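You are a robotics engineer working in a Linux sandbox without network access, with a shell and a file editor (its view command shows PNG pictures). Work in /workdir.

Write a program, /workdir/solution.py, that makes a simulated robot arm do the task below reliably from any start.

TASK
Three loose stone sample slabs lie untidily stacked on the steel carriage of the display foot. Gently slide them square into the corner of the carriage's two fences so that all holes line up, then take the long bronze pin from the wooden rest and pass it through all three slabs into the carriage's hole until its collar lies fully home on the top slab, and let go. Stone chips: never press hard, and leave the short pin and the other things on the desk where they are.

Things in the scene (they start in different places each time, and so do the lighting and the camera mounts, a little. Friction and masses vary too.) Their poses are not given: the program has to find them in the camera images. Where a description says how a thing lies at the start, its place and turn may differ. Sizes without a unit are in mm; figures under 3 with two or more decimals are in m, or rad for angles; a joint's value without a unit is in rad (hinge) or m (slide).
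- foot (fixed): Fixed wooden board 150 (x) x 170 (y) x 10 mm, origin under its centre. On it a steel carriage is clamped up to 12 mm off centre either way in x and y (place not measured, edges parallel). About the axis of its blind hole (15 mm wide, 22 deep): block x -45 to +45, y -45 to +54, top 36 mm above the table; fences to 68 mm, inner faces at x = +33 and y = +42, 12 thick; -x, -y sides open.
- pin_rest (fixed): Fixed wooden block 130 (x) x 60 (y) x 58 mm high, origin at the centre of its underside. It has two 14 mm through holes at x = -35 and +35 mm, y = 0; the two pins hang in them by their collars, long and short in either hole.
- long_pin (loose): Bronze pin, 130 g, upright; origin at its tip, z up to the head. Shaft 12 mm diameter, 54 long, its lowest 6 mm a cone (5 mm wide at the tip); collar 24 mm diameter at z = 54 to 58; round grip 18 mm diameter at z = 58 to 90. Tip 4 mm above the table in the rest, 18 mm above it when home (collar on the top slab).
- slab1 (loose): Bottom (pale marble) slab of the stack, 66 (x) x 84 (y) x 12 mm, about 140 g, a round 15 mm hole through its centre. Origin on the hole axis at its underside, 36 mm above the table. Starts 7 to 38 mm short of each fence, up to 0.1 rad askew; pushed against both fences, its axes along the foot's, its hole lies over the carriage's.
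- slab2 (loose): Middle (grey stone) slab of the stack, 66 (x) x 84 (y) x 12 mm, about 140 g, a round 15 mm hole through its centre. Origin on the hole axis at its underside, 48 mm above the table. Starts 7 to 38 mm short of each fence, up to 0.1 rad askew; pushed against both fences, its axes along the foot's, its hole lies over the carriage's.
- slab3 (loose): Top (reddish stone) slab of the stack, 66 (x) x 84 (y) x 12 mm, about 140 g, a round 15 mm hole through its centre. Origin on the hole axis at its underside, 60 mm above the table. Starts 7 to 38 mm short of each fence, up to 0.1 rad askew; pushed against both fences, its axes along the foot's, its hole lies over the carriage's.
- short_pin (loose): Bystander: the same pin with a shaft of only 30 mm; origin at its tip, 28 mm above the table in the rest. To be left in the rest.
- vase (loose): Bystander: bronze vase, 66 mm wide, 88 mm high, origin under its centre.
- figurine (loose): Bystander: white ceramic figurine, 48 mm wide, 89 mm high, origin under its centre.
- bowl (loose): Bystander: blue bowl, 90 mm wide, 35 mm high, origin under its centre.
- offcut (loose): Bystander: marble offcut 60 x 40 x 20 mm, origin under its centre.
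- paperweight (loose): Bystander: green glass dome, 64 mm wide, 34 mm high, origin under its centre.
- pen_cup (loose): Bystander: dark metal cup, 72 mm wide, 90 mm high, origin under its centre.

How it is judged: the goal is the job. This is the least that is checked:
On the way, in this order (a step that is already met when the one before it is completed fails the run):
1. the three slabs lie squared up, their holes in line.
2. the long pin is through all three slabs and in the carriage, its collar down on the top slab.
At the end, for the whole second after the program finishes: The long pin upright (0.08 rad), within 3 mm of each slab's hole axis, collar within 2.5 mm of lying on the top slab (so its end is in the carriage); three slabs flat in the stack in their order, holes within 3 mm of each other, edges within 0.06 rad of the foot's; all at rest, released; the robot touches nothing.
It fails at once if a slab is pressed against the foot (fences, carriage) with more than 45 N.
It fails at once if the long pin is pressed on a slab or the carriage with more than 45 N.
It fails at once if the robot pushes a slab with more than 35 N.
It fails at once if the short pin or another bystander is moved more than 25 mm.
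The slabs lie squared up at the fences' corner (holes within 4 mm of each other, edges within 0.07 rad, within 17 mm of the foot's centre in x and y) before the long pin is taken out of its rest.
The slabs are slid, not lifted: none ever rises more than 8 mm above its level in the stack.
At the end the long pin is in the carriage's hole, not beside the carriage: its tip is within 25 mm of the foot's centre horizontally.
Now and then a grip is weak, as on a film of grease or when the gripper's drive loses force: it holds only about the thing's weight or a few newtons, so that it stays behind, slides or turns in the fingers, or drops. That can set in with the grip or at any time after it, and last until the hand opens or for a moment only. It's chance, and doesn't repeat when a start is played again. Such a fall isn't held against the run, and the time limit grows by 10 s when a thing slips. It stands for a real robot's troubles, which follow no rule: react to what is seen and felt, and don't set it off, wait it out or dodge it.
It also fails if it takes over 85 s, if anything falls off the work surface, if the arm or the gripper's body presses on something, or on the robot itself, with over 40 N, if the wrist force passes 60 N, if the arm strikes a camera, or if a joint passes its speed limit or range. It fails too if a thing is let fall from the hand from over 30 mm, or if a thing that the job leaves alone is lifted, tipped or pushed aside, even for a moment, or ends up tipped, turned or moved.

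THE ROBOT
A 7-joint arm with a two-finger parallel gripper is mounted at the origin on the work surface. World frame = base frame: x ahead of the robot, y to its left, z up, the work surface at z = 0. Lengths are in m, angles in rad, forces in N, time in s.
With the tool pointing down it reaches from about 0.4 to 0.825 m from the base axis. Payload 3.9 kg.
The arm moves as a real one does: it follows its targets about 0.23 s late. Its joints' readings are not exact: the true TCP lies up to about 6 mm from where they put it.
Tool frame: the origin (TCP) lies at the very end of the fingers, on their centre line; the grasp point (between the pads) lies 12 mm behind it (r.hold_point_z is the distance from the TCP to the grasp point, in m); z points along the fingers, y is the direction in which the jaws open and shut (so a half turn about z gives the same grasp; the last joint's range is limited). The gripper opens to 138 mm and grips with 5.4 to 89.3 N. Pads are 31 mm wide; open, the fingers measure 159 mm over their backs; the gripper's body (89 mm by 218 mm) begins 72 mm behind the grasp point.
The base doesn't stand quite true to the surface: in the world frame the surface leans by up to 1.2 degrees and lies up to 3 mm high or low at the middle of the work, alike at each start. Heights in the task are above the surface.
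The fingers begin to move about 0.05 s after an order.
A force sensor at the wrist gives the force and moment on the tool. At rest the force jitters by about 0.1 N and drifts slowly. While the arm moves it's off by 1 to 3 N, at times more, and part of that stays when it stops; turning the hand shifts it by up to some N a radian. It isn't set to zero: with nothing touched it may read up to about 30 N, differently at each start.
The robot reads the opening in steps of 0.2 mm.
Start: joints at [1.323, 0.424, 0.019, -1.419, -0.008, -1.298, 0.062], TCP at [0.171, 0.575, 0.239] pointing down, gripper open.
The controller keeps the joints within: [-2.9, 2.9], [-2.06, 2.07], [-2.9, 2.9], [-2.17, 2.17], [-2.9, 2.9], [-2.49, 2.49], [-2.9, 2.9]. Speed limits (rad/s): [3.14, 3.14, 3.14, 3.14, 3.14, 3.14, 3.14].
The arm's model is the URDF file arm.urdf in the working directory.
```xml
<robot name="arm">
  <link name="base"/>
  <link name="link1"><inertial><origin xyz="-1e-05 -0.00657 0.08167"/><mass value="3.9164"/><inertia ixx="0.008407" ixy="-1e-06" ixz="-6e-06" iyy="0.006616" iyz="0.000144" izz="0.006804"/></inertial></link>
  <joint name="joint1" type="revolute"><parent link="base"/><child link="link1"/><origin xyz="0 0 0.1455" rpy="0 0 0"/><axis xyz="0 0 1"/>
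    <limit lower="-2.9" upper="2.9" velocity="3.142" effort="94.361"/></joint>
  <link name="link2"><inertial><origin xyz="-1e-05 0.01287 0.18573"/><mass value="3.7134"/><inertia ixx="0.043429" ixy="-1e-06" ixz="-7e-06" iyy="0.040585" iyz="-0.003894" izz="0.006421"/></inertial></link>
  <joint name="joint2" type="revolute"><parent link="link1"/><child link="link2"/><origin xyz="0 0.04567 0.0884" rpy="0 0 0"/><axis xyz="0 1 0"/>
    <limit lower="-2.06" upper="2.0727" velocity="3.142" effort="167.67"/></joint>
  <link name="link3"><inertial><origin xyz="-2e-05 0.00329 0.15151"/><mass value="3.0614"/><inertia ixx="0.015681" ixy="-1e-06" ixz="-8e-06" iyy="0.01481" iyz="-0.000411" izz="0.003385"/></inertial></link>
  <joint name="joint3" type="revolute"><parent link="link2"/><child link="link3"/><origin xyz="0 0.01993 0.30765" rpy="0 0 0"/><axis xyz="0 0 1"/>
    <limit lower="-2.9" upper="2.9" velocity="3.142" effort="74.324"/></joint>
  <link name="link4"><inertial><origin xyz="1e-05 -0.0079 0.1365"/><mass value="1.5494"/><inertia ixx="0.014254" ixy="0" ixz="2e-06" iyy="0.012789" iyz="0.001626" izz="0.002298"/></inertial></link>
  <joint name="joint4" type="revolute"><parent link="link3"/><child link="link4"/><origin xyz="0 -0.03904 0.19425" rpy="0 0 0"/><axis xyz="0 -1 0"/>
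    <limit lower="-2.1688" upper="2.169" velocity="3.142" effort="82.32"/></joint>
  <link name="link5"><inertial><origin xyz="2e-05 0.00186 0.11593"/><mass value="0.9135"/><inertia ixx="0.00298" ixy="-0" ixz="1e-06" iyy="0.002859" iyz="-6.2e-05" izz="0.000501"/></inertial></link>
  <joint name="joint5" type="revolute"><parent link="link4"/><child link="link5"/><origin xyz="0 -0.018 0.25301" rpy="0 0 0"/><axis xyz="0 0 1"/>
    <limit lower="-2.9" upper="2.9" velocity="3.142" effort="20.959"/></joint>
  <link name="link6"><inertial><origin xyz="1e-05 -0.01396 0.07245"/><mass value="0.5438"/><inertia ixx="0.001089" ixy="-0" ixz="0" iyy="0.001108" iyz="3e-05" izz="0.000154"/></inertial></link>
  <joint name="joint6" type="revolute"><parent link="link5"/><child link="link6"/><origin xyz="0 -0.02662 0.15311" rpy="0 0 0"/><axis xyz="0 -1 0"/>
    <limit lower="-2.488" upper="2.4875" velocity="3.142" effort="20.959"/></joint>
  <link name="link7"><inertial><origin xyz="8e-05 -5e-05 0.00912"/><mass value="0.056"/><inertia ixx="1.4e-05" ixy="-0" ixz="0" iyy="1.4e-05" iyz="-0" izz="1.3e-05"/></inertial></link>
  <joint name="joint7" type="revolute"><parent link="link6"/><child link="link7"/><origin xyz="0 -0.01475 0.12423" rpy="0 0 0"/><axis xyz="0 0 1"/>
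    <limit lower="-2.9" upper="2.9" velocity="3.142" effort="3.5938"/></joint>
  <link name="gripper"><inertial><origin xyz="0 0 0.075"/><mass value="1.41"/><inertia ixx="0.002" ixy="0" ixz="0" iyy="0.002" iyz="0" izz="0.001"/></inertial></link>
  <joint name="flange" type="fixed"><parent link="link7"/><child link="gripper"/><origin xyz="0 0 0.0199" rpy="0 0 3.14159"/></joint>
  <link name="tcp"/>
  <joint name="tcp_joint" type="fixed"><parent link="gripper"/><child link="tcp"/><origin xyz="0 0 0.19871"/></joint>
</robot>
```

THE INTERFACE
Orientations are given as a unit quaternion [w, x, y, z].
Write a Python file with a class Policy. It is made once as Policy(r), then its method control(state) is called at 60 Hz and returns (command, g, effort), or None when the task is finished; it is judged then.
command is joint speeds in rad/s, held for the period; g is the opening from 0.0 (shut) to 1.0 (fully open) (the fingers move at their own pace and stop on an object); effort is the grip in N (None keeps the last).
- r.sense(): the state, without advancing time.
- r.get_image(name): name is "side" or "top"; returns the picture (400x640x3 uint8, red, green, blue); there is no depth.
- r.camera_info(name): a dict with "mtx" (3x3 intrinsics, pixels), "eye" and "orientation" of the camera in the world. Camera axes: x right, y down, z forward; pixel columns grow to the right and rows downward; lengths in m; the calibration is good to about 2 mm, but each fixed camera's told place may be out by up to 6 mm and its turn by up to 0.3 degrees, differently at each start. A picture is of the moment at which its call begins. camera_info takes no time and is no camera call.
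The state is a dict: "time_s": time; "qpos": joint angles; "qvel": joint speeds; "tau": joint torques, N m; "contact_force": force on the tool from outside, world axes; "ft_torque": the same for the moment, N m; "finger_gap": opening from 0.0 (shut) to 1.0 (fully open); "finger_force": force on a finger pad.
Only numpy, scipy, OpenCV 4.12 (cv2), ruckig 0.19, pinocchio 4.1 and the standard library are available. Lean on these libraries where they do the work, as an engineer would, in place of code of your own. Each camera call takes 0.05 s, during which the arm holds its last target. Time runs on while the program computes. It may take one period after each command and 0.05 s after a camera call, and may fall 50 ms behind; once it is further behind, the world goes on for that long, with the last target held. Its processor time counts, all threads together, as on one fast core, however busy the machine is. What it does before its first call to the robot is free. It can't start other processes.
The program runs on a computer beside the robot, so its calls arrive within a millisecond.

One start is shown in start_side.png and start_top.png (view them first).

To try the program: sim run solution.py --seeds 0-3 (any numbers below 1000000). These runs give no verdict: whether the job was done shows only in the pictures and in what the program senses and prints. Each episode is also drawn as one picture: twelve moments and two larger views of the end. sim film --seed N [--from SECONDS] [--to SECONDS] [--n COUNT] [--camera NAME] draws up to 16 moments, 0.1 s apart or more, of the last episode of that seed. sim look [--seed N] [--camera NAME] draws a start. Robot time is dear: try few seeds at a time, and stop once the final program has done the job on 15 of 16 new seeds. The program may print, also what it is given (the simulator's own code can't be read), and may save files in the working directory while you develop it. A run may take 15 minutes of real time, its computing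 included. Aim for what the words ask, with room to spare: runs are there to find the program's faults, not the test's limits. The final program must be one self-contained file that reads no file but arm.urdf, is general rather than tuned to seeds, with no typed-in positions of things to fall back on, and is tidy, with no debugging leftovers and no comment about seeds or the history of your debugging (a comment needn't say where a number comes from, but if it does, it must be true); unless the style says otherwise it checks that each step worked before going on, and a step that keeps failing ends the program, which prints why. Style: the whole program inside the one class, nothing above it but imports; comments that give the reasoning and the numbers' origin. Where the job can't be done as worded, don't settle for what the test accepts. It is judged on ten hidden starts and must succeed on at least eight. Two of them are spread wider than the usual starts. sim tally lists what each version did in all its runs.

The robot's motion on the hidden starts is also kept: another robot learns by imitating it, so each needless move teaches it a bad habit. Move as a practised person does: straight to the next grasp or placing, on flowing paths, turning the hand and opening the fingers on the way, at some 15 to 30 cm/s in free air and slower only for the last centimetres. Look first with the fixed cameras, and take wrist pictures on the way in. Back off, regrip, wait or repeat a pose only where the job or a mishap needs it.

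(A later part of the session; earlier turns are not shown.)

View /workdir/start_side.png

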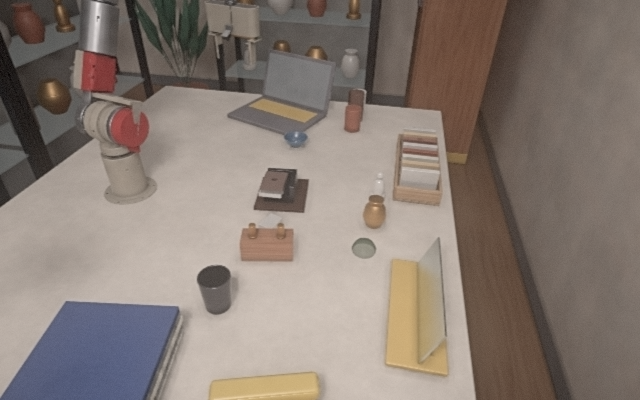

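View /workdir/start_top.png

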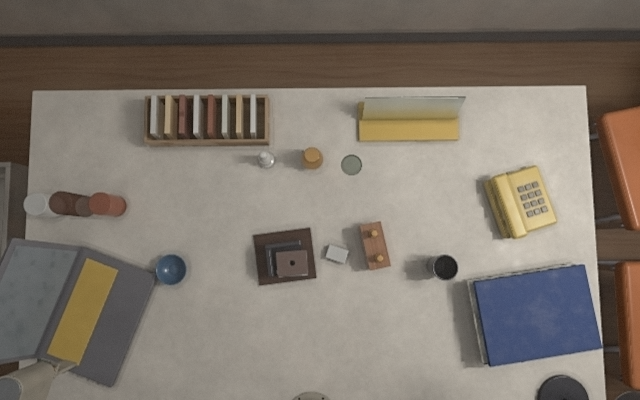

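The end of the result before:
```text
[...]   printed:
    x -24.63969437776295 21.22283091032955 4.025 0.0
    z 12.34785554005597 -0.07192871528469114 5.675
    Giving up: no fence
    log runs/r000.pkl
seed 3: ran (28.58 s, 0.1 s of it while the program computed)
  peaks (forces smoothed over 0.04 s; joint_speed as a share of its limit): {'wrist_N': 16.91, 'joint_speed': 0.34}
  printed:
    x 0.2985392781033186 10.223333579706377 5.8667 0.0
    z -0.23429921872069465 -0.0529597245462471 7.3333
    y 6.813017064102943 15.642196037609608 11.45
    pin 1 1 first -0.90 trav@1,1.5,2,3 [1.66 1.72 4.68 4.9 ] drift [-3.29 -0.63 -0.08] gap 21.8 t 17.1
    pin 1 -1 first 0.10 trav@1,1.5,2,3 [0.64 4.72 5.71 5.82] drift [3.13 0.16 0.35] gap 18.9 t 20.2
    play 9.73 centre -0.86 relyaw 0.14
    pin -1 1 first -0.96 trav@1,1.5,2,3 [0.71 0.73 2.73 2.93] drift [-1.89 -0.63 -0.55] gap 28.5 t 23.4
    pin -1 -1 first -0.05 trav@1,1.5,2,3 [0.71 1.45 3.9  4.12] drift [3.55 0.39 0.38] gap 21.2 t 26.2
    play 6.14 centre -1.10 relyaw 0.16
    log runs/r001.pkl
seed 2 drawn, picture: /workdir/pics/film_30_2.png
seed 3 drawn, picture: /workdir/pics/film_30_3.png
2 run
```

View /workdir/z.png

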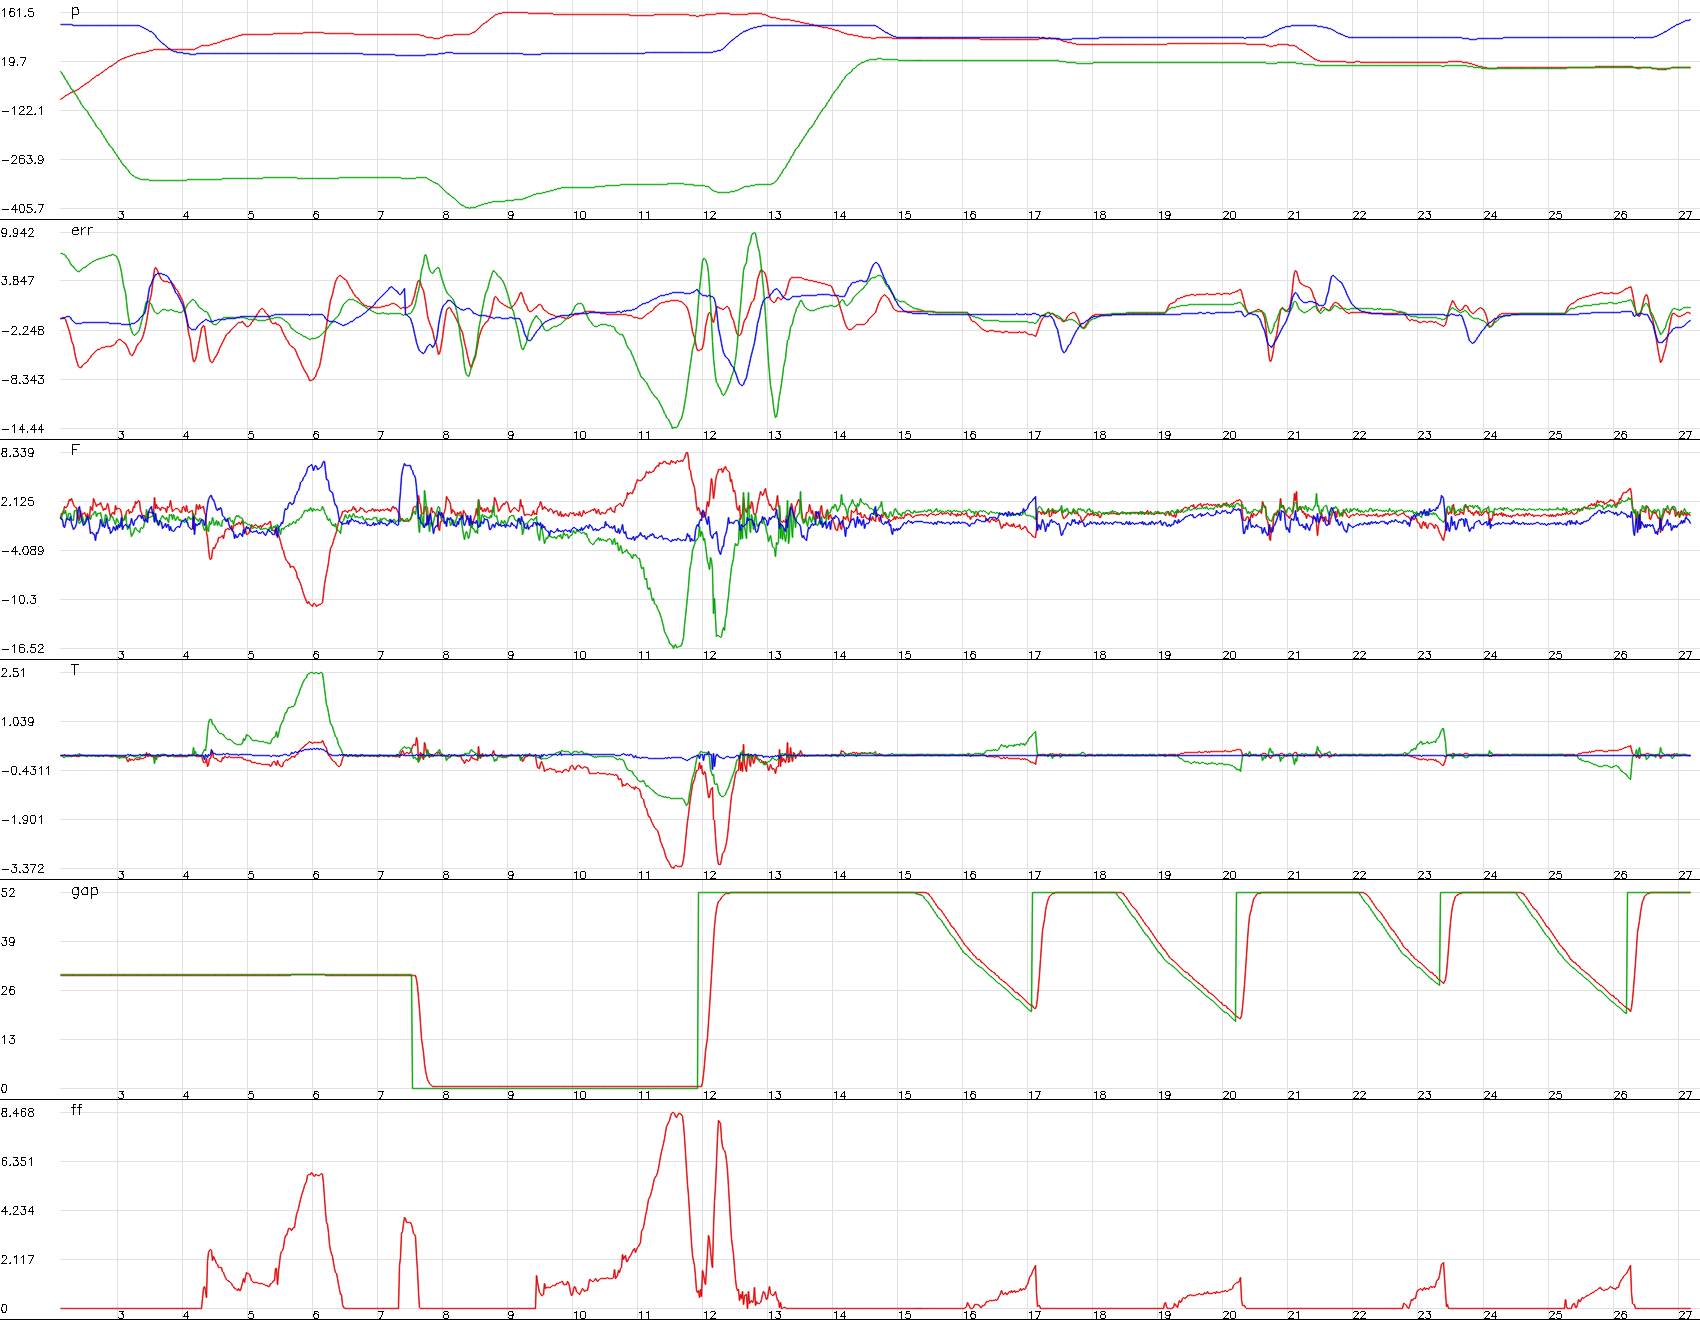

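```bash
cd /workdir; python3 dev/pl.py 2.5 100 runs/r000.pkl; sim film --seed 2 --from 3 --to 6 --n 8
```

View /workdir/z.png

```text
picture: /workdir/pics/part_0_2.png
```

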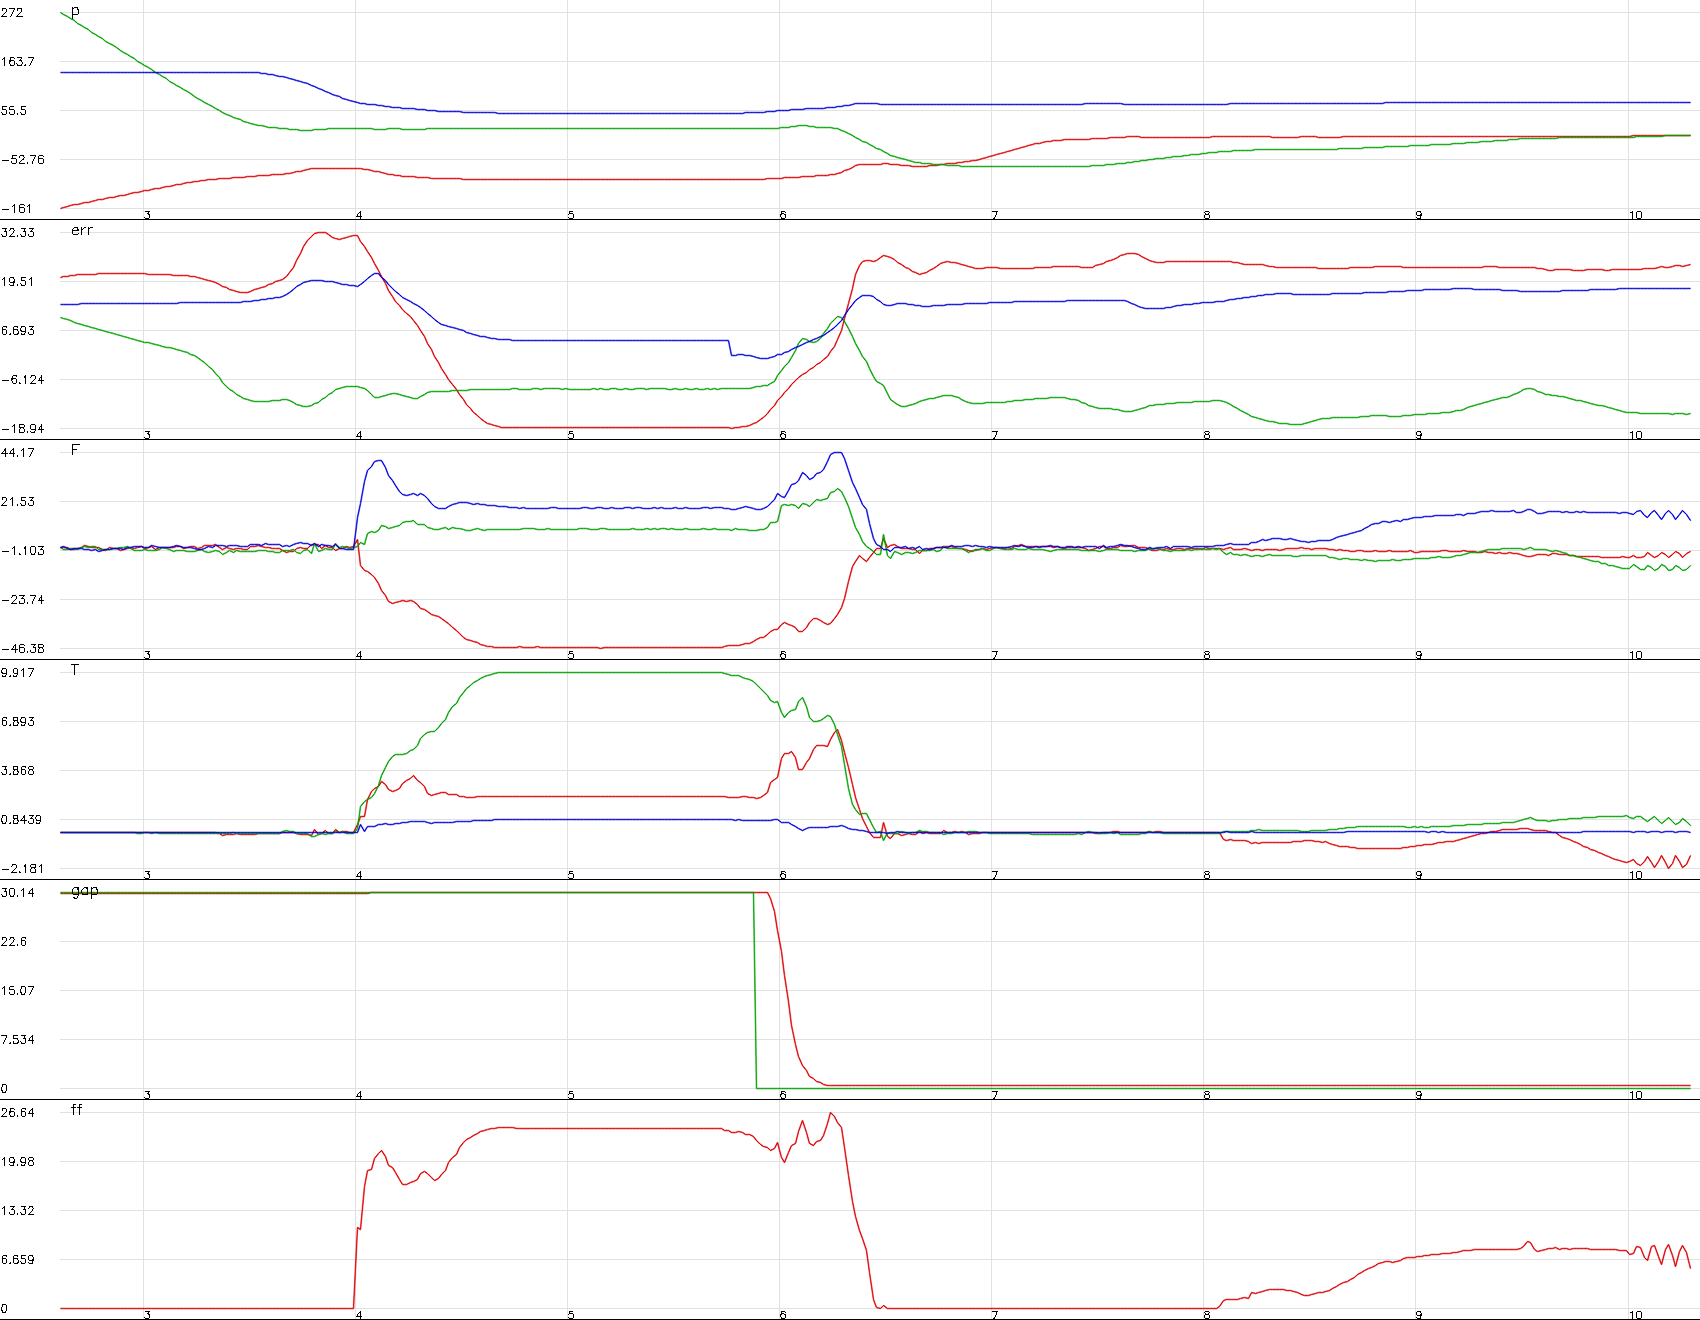

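```bash
cd /workdir; python3 - <<'E'
s=open('dev/core.py').read()
s=s.replace("""        speed = np.clip((ahead""","""        ahead = np.clip(ahead, self.model.lowerPositionLimit + 0.02, self.model.upperPositionLimit - 0.02)
        speed = np.clip((ahead""")
s=s.replace("""        self.aim(xy=xy, **turn)
""","""        here = self.goal[:2].copy()
        way = xy[:2] - here
        share = -here @ way / max(way @ way, 1e-9)
        nearest = here + share * way
        if 0.2 < share < 0.8 and np.linalg.norm(nearest) < 0.44:
            middle = here + way / 2
            self.aim(xy=middle * 0.5 / np.linalg.norm(middle), **{k: (v + self.goal[3 + ("yaw", "pitch", "elbow").index(k)]) / 2 for k, v in turn.items()})
            while self.left(slice(0, 2)) > 0.13:
                yield
        self.aim(xy=xy, **turn)
        if opening is not None:
            self.opening = opening
""").replace("early=0.03, **turn","early=0.03, opening=None, **turn")
open('dev/core.py','w').write(s)
s=open('dev/p2.py').read()
s=s.replace("s.opening=.052;s.effort=8","s.effort=8").replace("early=.01,","early=.01,opening=.052,").replace("for k in(1,-1):","for k in(1,):").replace("            print('play","            #print('play")
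s=s.replace("                out.append","                print(' '.join('%.1f:%.1f'%((a-first)*1e3,b) for a,b in tr[::3]))\n                out.append").replace("s.touch<3 and","s.touch<4 and")
open('dev/p2.py','w').write(s)
E
cat dev/vis.py dev/core.py dev/logw.py dev/p2.py > dev/_p2.py; sim run dev/_p2.py --seeds 2-2;  sim run dev/_p2.py --seeds 4-7; python3 dev/pl.py 0 100
```

View /workdir/z.png

```text
seed 2: ran (22.99 s, 0.09 s of it while the program computed)
  peaks (forces smoothed over 0.04 s; joint_speed as a share of its limit): {'wrist_N': 17.47, 'joint_speed': 0.22}
  printed:
    x -5.242463143863479 10.31322406623076 5.8917 0.0
    z -0.22563068440080436 -0.05292582477311793 7.325
    y 7.278552586921727 16.46973397457259 11.375
    pin 1 1 first -6.92 trav@1,1.5,2,3 [1.63 4.63 4.84 5.23] drift [-1.41 -0.21 -0.44] gap 37.1 t 17.0
    0.0:0.2 -0.0:0.1 0.0:0.4 0.4:0.6 1.1:0.6 1.6:0.8 1.9:1.0 2.4:0.9 2.8:1.0 3.3:1.0 3.7:1.0 4.1:1.1 4.5:1.3 4.7:1.9 5.0:2.6 5.2:3.3 5.3:4.0
    pin -1 1 first -6.81 trav@1,1.5,2,3 [0.7  2.66 2.83 2.97] drift [-3.26 -0.03 -0.03] gap 37.1 t 20.6
    0.0:0.4 -0.1:0.0 -0.2:0.0 -0.1:0.3 0.1:0.7 0.6:0.7 0.8:1.2 1.0:1.2 1.5:1.2 1.8:1.2 2.1:1.4 2.6:1.3 2.8:1.7 2.8:2.3 3.0:2.9 3.1:3.3 3.1:4.0
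    log runs/r002.pkl
seed 2 drawn, picture: /workdir/pics/film_31_2.png
1 run
seed 4: ran (21.49 s, 0.06 s of it while the program computed)
  peaks (forces smoothed over 0.04 s; joint_speed as a share of its limit): {'wrist_N': 19.41, 'joint_speed': 0.27}
  printed:
    x 3.889392151031658 10.154544444158091 6.125 0.0
    z -0.1941211163697526 -0.05312569540911724 7.5417
    y 3.093899116181388 18.38996950966248 11.5583
    pin 1 1 first -7.39 trav@1,1.5,2,3 [0.78 2.72 2.86 3.07] drift [-1.77 -0.46 -0.54] gap 41.7 t 16.0
    0.0:0.3 -0.1:0.0 0.1:0.5 0.4:0.7 0.8:1.1 1.1:1.1 1.7:1.1 2.1:1.1 2.6:1.1 2.8:1.8 3.0:2.9 3.1:3.7
    pin -1 1 first -7.74 trav@1,1.5,2,3 [4.33 4.54 4.7  5.02] drift [-2.39 -0.07 -0.53] gap 36.7 t 19.1
    0.0:0.2 0.0:0.0 0.0:0.3 0.0:0.0 0.2:0.5 0.6:0.6 0.9:0.6 1.3:0.6 1.6:0.9 2.0:0.9 2.4:0.9 2.7:0.8 3.1:0.9 3.5:0.9 3.8:1.0 4.2:1.0 4.5:1.5 4.7:2.1 4.9:2.7 5.2:3.6
    log runs/r005.pkl
seed 5: ran (21.51 s, 0.12 s of it while the program computed)
  peaks (forces smoothed over 0.04 s; joint_speed as a share of its limit): {'wrist_N': 14.67, 'joint_speed': 0.62}
  printed:
    x -1.82831186216649 11.066872669010195 4.9917 0.0
    z -0.04836799324808155 -0.052870244186225324 6.6417
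    y 0.2241826966564303 11.876393941129209 10.1583
    pin 1 1 first 0.90 trav@1,1.5,2,3 [1.72 4.41 4.75 5.05] drift [-1.31  0.53 -0.26] gap 21.2 t 15.3
    0.0:0.1 0.0:0.2 0.2:0.5 0.7:0.6 1.3:0.7 1.7:1.0 2.0:1.2 2.5:1.1 2.9:1.3 3.4:1.2 3.8:1.4 4.2:1.2 4.5:1.6 4.7:2.2 5.0:2.7 5.2:3.6
    pin -1 1 first 0.91 trav@1,1.5,2,3 [0.78 1.08 2.76 3.03] drift [-3.88 -0.23 -0.33] gap 20.6 t 19.1
    0.0:0.4 -0.2:0.0 -0.1:0.1 -0.0:0.3 -0.1:0.2 0.2:0.6 0.5:0.7 0.8:1.1 1.0:1.4 1.2:1.5 1.7:1.6 2.1:1.6 2.4:1.5 2.7:1.8 2.9:2.4 2.9:2.9 3.0:3.5 3.1:4.2
    log runs/r003.pkl
seed 6: ran (21.57 s)
  peaks (forces smoothed over 0.04 s; joint_speed as a share of its limit): {'wrist_N': 13.88, 'joint_speed': 0.29}
  printed:
    x 0.9412925379583409 10.37517972610658 5.35 0.0
    z -0.12261599542605361 -0.05303675320357642 6.7667
    y 7.15670985187182 12.19754019199172 10.5667
    pin 1 1 first -1.45 trav@1,1.5,2,3 [0.99 2.74 2.84 3.05] drift [-1.34 -0.99 -0.57] gap 29.7 t 15.6
    0.0:0.3 0.2:0.6 0.8:0.9 1.0:1.0 1.5:1.0 1.8:1.1 2.2:1.1 2.5:1.1 2.8:1.8 3.0:2.5 3.1:3.4
    pin -1 1 first -1.52 trav@1,1.5,2,3 [4.21 4.54 4.77 4.95] drift [-2.62 -0.49 -0.6 ] gap 23.6 t 19.2
    0.0:0.3 -0.0:0.2 -0.3:0.0 0.1:0.5 0.4:0.6 0.9:0.6 1.3:0.6 1.5:0.9 1.9:0.9 2.4:0.8 2.7:0.8 3.1:0.8 3.5:0.9 3.8:1.0 4.2:1.0 4.5:1.4 4.8:2.1 4.9:2.8 5.1:3.6 5.1:4.0
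    log runs/r006.pkl
seed 7: ran (21.12 s, 0.07 s of it while the program computed)
  peaks (forces smoothed over 0.04 s; joint_speed as a share of its limit): {'wrist_N': 19.98, 'joint_speed': 0.56}
  printed:
    x -1.9429650071265958 14.157738860521931 4.5083 0.0
    z -0.1690270870374211 -0.0528796912115279 5.8583
    y 4.322742043517715 17.066225702546944 9.4583
    pin 1 1 first 2.84 trav@1,1.5,2,3 [1.56 1.73 4.21 4.66] drift [-0.92 -0.09 -0.65] gap 18.9 t 14.5
    0.0:0.4 -0.1:0.1 0.1:0.4 0.6:0.7 1.1:0.7 1.6:1.1 1.7:1.7 2.3:1.6 2.8:1.6 3.3:1.4 3.7:1.6 4.0:1.6 4.3:1.8 4.7:2.7
    pin -1 1 first 2.77 trav@1,1.5,2,3 [0.79 0.76 1.98 2.88] drift [-1.95  0.24 -0.07] gap 20.4 t 18.8
    0.0:0.4 -0.1:0.0 0.4:0.7 0.8:1.2 0.8:1.7 1.2:1.8 1.7:1.7 2.0:2.0 2.4:1.9 2.7:2.3 2.9:3.0 2.8:3.4 3.0:4.1
    log runs/r004.pkl
seed 4 drawn, picture: /workdir/pics/film_35_4.png
seed 5 drawn, picture: /workdir/pics/film_35_5.png
seed 6 drawn, picture: /workdir/pics/film_35_6.png
seed 7 drawn, picture: /workdir/pics/film_35_7.png
4 run
```

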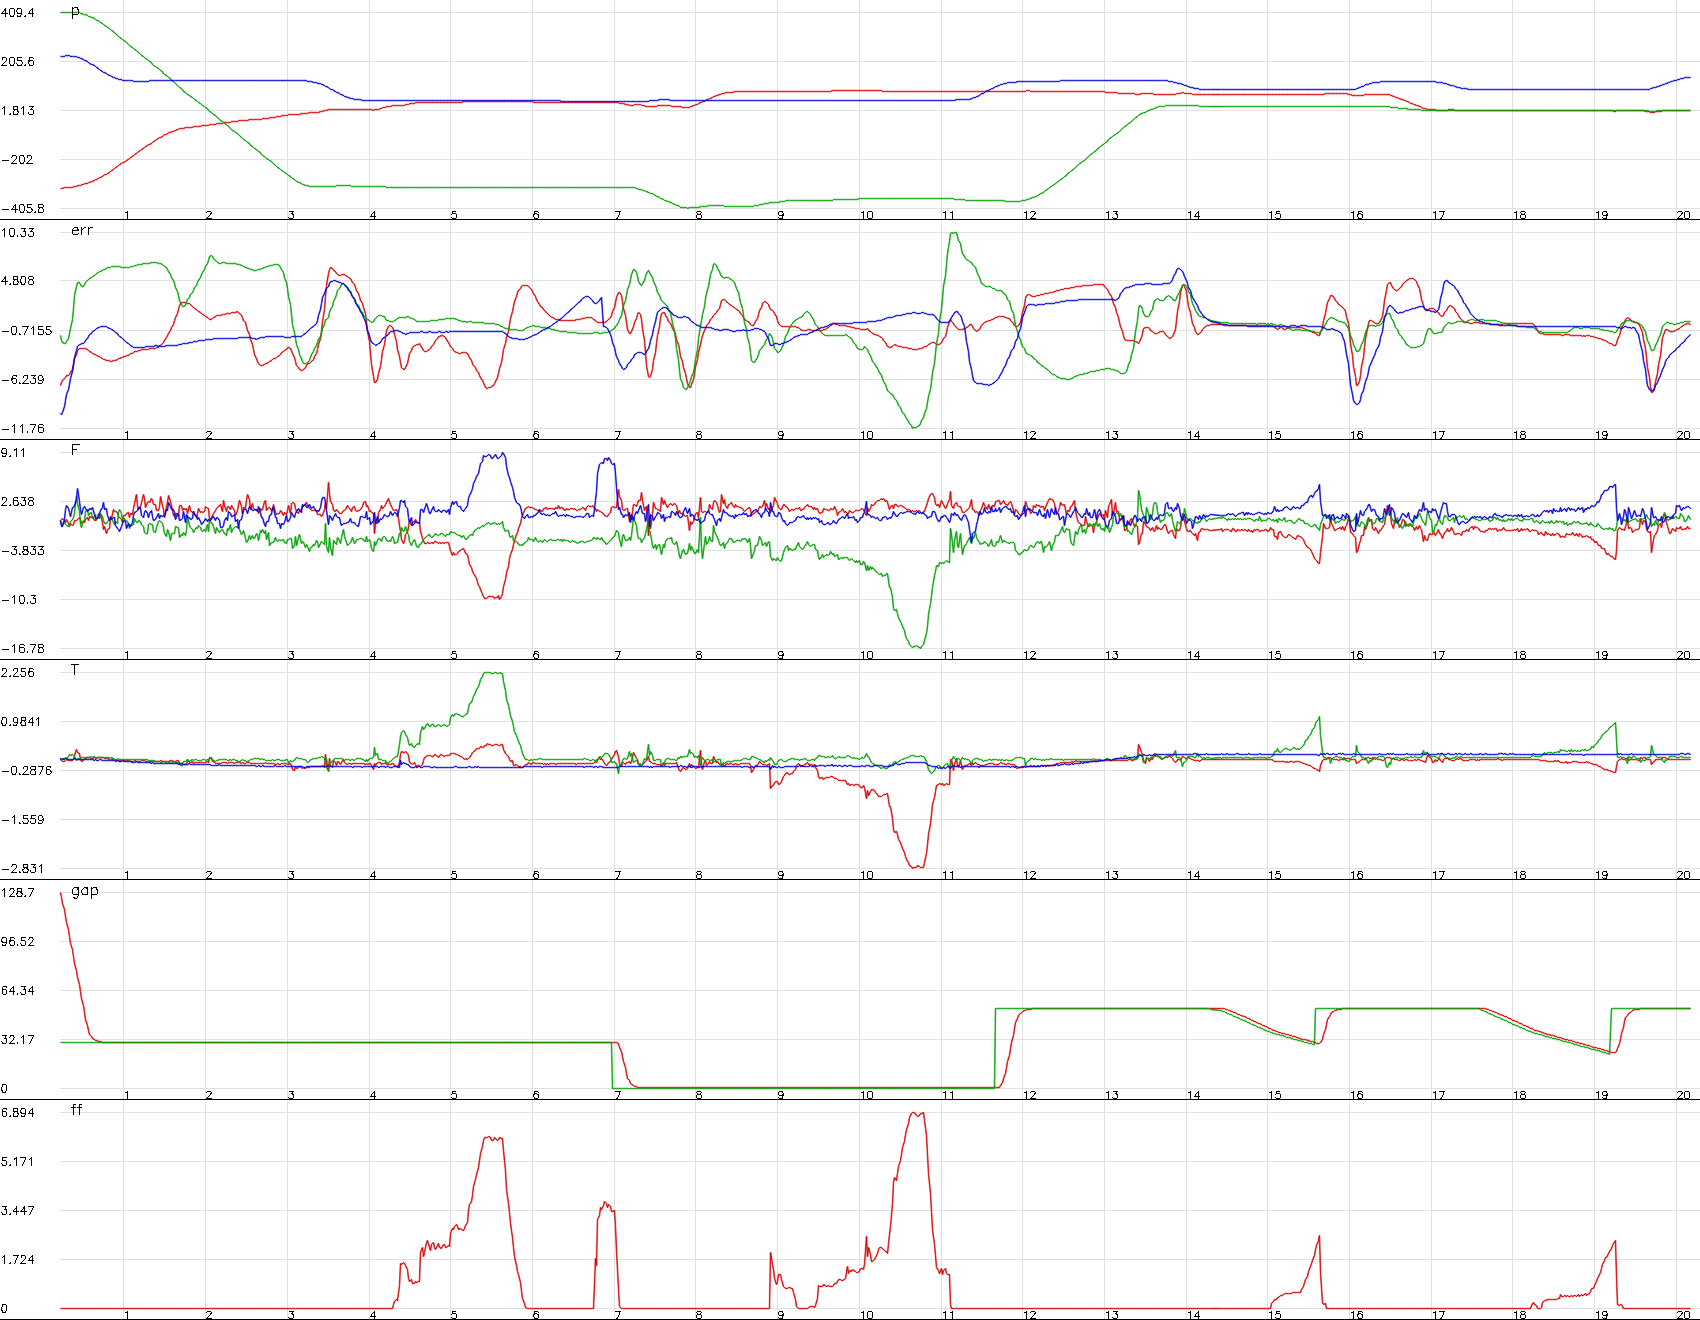

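```bash
cd /workdir; cat > dev/p3.py <<'E'
class Policy(Policy):
    def job(s):
        np.set_printoptions(precision=2,suppress=True)
        cam=s.camera(s.r.camera_info('top'));img=np.mean([s.r.get_image('top') for _ in range(2)],0).astype(np.float32)
        foot,s.rest,s.carriage,s.slab,hole,q=s.survey(cam,img)
        print('CAR',s.carriage.round(4).tolist(),'REST',s.rest.round(4).tolist())
        yield from s.square()
        sh=s.local(np.r_[s.carriage[:2],0]+s.shift)
        P=min((s.place(s.rest,[sg*.035,0,0]) for sg in(1,-1)),key=np.linalg.norm)
        P=P+s.shift;az=np.arctan2(P[1],P[0]);e=np.array([np.cos(az),np.sin(az),0])
        yield from s.hop(P-e*.0385,.087,.12,.098,early=.01,yaw=az)
        yield from s.move(within=.001);yield from s.settle(.001)
        s.aim(xy=P-e*.008,speed=.009);first=None;tr=[]
        while s.touch<4 and not s.arrived:
            yield
            pad=(s.p-P)@e+.0245
            if first is None and s.touch>0: first=pad;s.aim(speed=.005);p0=s.p
            if first is not None: tr.append((pad,s.touch))
        print('PIN',P.round(4).tolist(),'first %.2f'%(first*1e3),'drift',(s.p-p0)@np.array([e,np.cross([0,0,1],e),[0,0,1]]).T*1e3,s.state['time_s'])
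        print(' '.join('%.2f:%.2f'%((a-first)*1e3,b) for a,b in tr[:30]+tr[30::3]))
        s.halt(e)
        yield from s.move(xy=P-e*.04,speed=.1)
        yield from s.move(z=.14);s.snap('top','side')
E
cat > dev/p4.py <<'E'
class Policy(Policy):
    def job(s):
        s.opening=0
        for x,y,el in[(.41,.2,-.5),(.41,.2,-1.1),(.35,.05,-1.1),(.6,.05,-1.1),(.6,.05,-.5)]:
            yield from s.hop(np.array([x,y]),.012,.1 if s.p[2]>.1 or y<.1 and x>.5 and el<-1 else .04,.02,elbow=el,yaw=0)
            yield from s.move()
            s.aim(z=-.012,speed=.01)
            while s.touch==0: yield
            print(x,y,el,s.p[2]*1e3);s.halt(np.array([0,0,1.]))
        yield from s.move(z=.05,speed=.1)
E
for p in p3 p4; do cat dev/vis.py dev/core.py dev/logw.py dev/$p.py > dev/_$p.py; done; sim run dev/_p4.py --seeds 2-2; sim run dev/_p3.py --seeds 8-11
```

```text
seed 2: ran (18.67 s)
  peaks (forces smoothed over 0.04 s; joint_speed as a share of its limit): {'wrist_N': 8.37, 'joint_speed': 0.29}
  printed:
    0.41 0.2 -0.5 0.749379855271813
    0.41 0.2 -1.1 1.9107277817931674
    0.35 0.05 -1.1 1.9449765951808435
    0.6 0.05 -1.1 2.0774593522607674
    0.6 0.05 -0.5 0.9843984451787975
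    log runs/r007.pkl
seed 2 drawn, picture: /workdir/pics/film_36_2.png
1 run
seed 8: ran (20.68 s, 0.08 s of it while the program computed)
  peaks (forces smoothed over 0.04 s; joint_speed as a share of its limit): {'wrist_N': 15.02, 'joint_speed': 0.23}
  printed:
    CAR [0.6034, -0.1851, 0.317] REST [0.458, 0.1171, 0.4869]
    x -3.7045807278617353 10.107027729973197 5.7833 0.0
    z -0.34878694148940403 -0.05277042996589239 7.2667
    y 7.972140222218503 10.123409526713658 11.0833
    PIN [0.421, 0.1072, 0.0] first 4.16 drift [ 5.1  -0.05 -0.08] 17.8167
    0.00:0.03 0.10:0.44 0.09:0.41 0.00:0.19 -0.03:0.00 -0.00:0.06 0.06:0.38 0.05:0.35 0.03:0.26 0.01:0.18 0.01:0.19 0.02:0.25 0.03:0.24 0.01:0.23 0.01:0.23 0.00:0.23 0.00:0.22 0.01:0.25 0.05:0.43 0.13:0.49 0.20:0.55 0.30:0.57 0.41:0.60 0.51:0.62 0.62:0.64 0.73:0.69 0.90:0.69 1.08:0.71 1.28:0.72 1.49:0.73 1.67:1.02 1.86:1.44 2.13:1.40 2.63:1.31 3.18:1.54 3.56:1.38 3.88:1.38 4.22:1.48 4.49:1.95 4.68:2.35 4.81:2.94 4.98:3.45 5.10:4.19
    log runs/r010.pkl
seed 9: ran (17.47 s, 0.1 s of it while the program computed)
  peaks (forces smoothed over 0.04 s; joint_speed as a share of its limit): {'wrist_N': 13.27, 'joint_speed': 0.23}
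  printed:
    CAR [0.5882, 0.226, 0.1915] REST [0.4715, -0.2738, 0.482]
    x -7.990343143921781 11.864807489746454 3.6667 0.0
    z -0.3581033177194118 -0.05269288214411325 5.1
    y 0.3460329267122378 10.24601120094303 8.3833
    PIN [0.4326, -0.2912, 0.0] first -2.57 drift [ 7.22  0.15 -0.12] 14.6833
    0.00:0.15 0.11:0.35 0.15:0.39 0.11:0.35 0.01:0.26 -0.09:0.02 -0.09:0.00 -0.01:0.22 0.07:0.36 0.09:0.37 0.07:0.32 0.01:0.26 -0.05:0.12 -0.07:0.06 -0.02:0.19 0.03:0.29 0.11:0.40 0.22:0.46 0.32:0.50 0.46:0.47 0.59:0.55 0.73:0.57 0.86:0.58 1.00:0.97 1.16:0.02 1.30:0.04 1.46:0.06 1.66:1.16 1.86:0.28 2.08:0.31 2.29:0.33 2.81:0.38 3.21:0.47 3.58:0.52 3.99:0.56 4.40:0.61 4.81:0.65 5.21:0.70 5.61:0.79 5.92:1.12 6.17:1.52 6.41:1.97 6.64:2.43 6.86:3.06 7.02:3.43 7.14:3.80
    log runs/r008.pkl
seed 10: ran (20.21 s, 0.07 s of it while the program computed)
  peaks (forces smoothed over 0.04 s; joint_speed as a share of its limit): {'wrist_N': 17.91, 'joint_speed': 0.23}
  printed:
    CAR [0.6502, -0.2082, -0.3081] REST [0.5517, 0.0957, 0.4129]
    x -0.14379446530025236 13.128091017788392 5.9917 0.0
    z -0.1927215134844354 -0.05247341988791446 7.5083
    y 5.794504592468851 12.858328539648483 11.2917
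    PIN [0.5212, 0.0872, 0.0] first -4.32 drift [ 6.55  0.04 -0.04] 17.4083
    0.00:0.03 0.13:0.08 0.25:0.13 0.37:0.17 0.47:0.21 0.56:0.23 0.62:0.25 0.68:0.26 0.72:0.26 0.74:0.25 0.72:0.25 0.70:0.23 0.65:0.21 0.60:0.19 0.55:0.18 0.51:0.17 0.49:0.17 0.48:0.18 0.48:0.19 0.50:0.20 0.52:0.21 0.55:0.22 0.58:0.23 0.61:0.23 0.63:0.24 0.65:0.24 0.66:0.24 0.67:0.24 0.66:0.24 0.67:0.26 0.77:0.30 1.16:0.36 1.73:0.45 2.28:0.55 2.72:0.86 2.86:1.19 3.17:1.21 3.56:1.28 3.95:1.36 4.48:1.39 4.84:1.45 5.18:1.51 5.51:1.63 5.77:1.98 5.97:2.34 6.15:2.71 6.31:3.33 6.50:3.98
    log runs/r011.pkl
seed 11: ran (20.68 s)
  peaks (forces smoothed over 0.04 s; joint_speed as a share of its limit): {'wrist_N': 15.28, 'joint_speed': 0.23}
  printed:
    CAR [0.4145, -0.3001, -0.328] REST [0.5685, 0.1898, -0.0756]
    x 4.231901537360027 12.394514945335686 6.25 -0.1
    z -0.29866380990053315 -0.053250275265685036 7.65
    y 14.47856745175264 10.314190598437563 11.6667
    PIN [0.5423, 0.2048, 0.0] first -6.60 drift [5.37 0.15 0.3 ] 17.9333
    0.00:0.23 0.06:0.30 0.07:0.29 0.02:0.22 -0.06:0.07 -0.07:0.00 -0.02:0.24 0.03:0.33 0.03:0.27 0.01:0.21 -0.00:0.19 -0.01:0.18 -0.02:0.18 -0.03:0.18 -0.02:0.18 -0.01:0.19 0.01:0.20 0.04:0.22 0.05:0.22 0.05:0.22 0.06:0.21 0.06:0.21 0.07:0.21 0.09:0.23 0.17:0.43 0.28:0.50 0.41:0.54 0.57:0.55 0.71:0.58 0.85:0.58 0.98:0.60 1.36:0.63 1.70:0.78 2.09:0.74 2.46:0.81 2.85:0.80 3.23:0.82 3.60:0.84 3.98:0.86 4.31:1.09 4.56:1.43 4.79:2.02 4.99:2.64 5.19:3.35 5.37:4.12
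    log runs/r009.pkl
seed 8 drawn, picture: /workdir/pics/film_40_8.png
seed 9 drawn, picture: /workdir/pics/film_40_9.png
seed 10 drawn, picture: /workdir/pics/film_40_10.png
seed 11 drawn, picture: /workdir/pics/film_40_11.png
4 run
```

```bash
cd /workdir; cat > dev/an.py <<'E'
from common import *
from vis import Vis
np.set_printoptions(precision=2,suppress=True,linewidth=200)
V=Vis();D=load()
runs={2:(2,-5.24,7.28,-6.9),3:(1,.3,6.81,-.9),4:(5,3.89,3.09,-7.5),5:(3,-1.83,.22,.9),6:(6,.94,7.16,-1.5),7:(4,-1.94,4.32,2.8),8:(10,-3.7,7.97,None),9:(8,-7.99,.35,None),10:(11,-.14,5.79,None),11:(9,4.23,14.48,None)}
o=[];A=[];b=[]
for k,(r,dx,dy,f) in runs.items():
    d=D[k];c=V.camera(d['top_i']);foot,rest,car,slab,hole,q=V.survey(c,np.mean(d['top'][:2],0).astype(np.float32))
    L,P=pickle.load(open('runs/r%03d.pkl'%r,'rb'))
    top=[p for p in P if p[0]=='top'][0];side=[p for p in P if p[0]=='side'][-1]
    p,qq,sc,h=V.find_slab(c,top[1].astype(np.float32),car)
    cs=V.camera(d['side_i']);p2,q2,sc2,h2=V.find_slab(cs,side[1].astype(np.float32),car)
    rel=lambda a,b:np.r_[1e3*V.place((0,0,-b[2]),[*(a-b)[:2],0])[:2],100*(a[2]-b[2])]
    sh=V.place((0,0,car[2]),[dx,dy,0])[:2]
    print(k,car,'top',rel(p,car),round(qq,2),round(sc),'side',rel(p2,car),rel(h2,car)[:2],round(q2,2),round(sc2),'shift',sh)
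    A+=[[1,0,-car[1]],[0,1,car[0]]];b+=list(sh)
    if f is not None:
        e=rest[:2]/np.linalg.norm(rest[:2]);A.append([*e,0]);b.append(sh@e+f)
    row=[]
    for cc,im in((c,top[1]),(cs,side[1])):
        u=V.project(cc,[*car[:2],.05]);row.append(cv2.resize(cv2.getRectSubPix(im[...,::-1].copy(),(60,60),tuple(map(float,u))),None,fx=5,fy=5,interpolation=cv2.INTER_CUBIC))
    o.append(np.hstack(row))
A=np.array(A);b=np.array(b);x=np.linalg.lstsq(A,b,rcond=None)[0];print(x,b-A@x,np.std(b-A@x))
o+=[o[0]*0]*2
cv2.imwrite('z.png',np.clip(1.5*np.vstack([np.hstack(o[i*3:i*3+3]) for i in range(4)]),0,255).astype(np.uint8))
E
python3 dev/an.py
```

View /workdir/z.png

```text
2 [ 0.53 -0.21 -0.05] top [0.77 5.12 0.5 ] 0.98 16 side [-1.25  9.43  0.43] [-1. 10.] 0.98 24 shift [-4.84  7.55]
3 [ 0.59 -0.11  0.18] top [ -1.72 -10.12   0.13] 0.97 10 side [  1.81 -23.42   0.55] [  2. -24.] 0.98 27 shift [-0.89  6.76]
4 [ 0.5  -0.1   0.28] top [-2.24  1.45 -0.66] 0.98 51 side [-1.75  2.49  0.55] [-3.  3.] 0.97 18 shift [2.9  4.03]
5 [ 0.56  0.07 -0.15] top [-1.95 -0.32  0.66] 0.97 33 side [-15.91 -25.01  -8.39] [-13. -34.] 0.55 4 shift [-1.77  0.5 ]
6 [ 0.57 -0.16 -0.09] top [-3.32  1.89 -0.76] 0.94 19 side [-0.27 11.65 -0.37] [-1. 12.] 0.95 36 shift [1.55 7.05]
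7 [ 0.51  0.12 -0.19] top [-0.61  1.28 -0.02] 0.83 21 side [-6.02 10.07  0.32] [-7. 10.] 0.8 13 shift [-1.1   4.61]
8 [ 0.6  -0.19  0.32] top [-5.39  2.44 -1.3 ] 0.84 28 side [-6.58  2.28 -0.66] [-7.  2.] 0.77 17 shift [-6.    6.42]
9 [0.59 0.23 0.19] top [-0.26  0.88 -0.87] 0.97 31 side [-12.67   6.71  -2.19] [-13.  10.] 0.64 13 shift [-7.91 -1.18]
10 [ 0.65 -0.21 -0.31] top [-0.71  2.8   0.42] 0.92 7 side [-9.95 15.48  0.48] [-8. 16.] 0.88 4 shift [1.62 5.56]
11 [ 0.41 -0.3  -0.33] top [-2.18  8.58 -0.84] 0.88 26 side [ 0.28 16.6  -1.02] [-0. 15.] 0.91 16 shift [ 8.67 12.34]
[-1.55 -1.26 11.74] [-5.77  2.57 -5.91 -0.65  1.07  2.52  3.28 -0.63 -1.5   0.62 -4.82  0.16  1.27  1.64  3.99  1.84 -0.18  2.72 -6.63  0.59 -3.71 -6.82  0.72 -0.82  6.69  8.74] 3.8119458173614045
```

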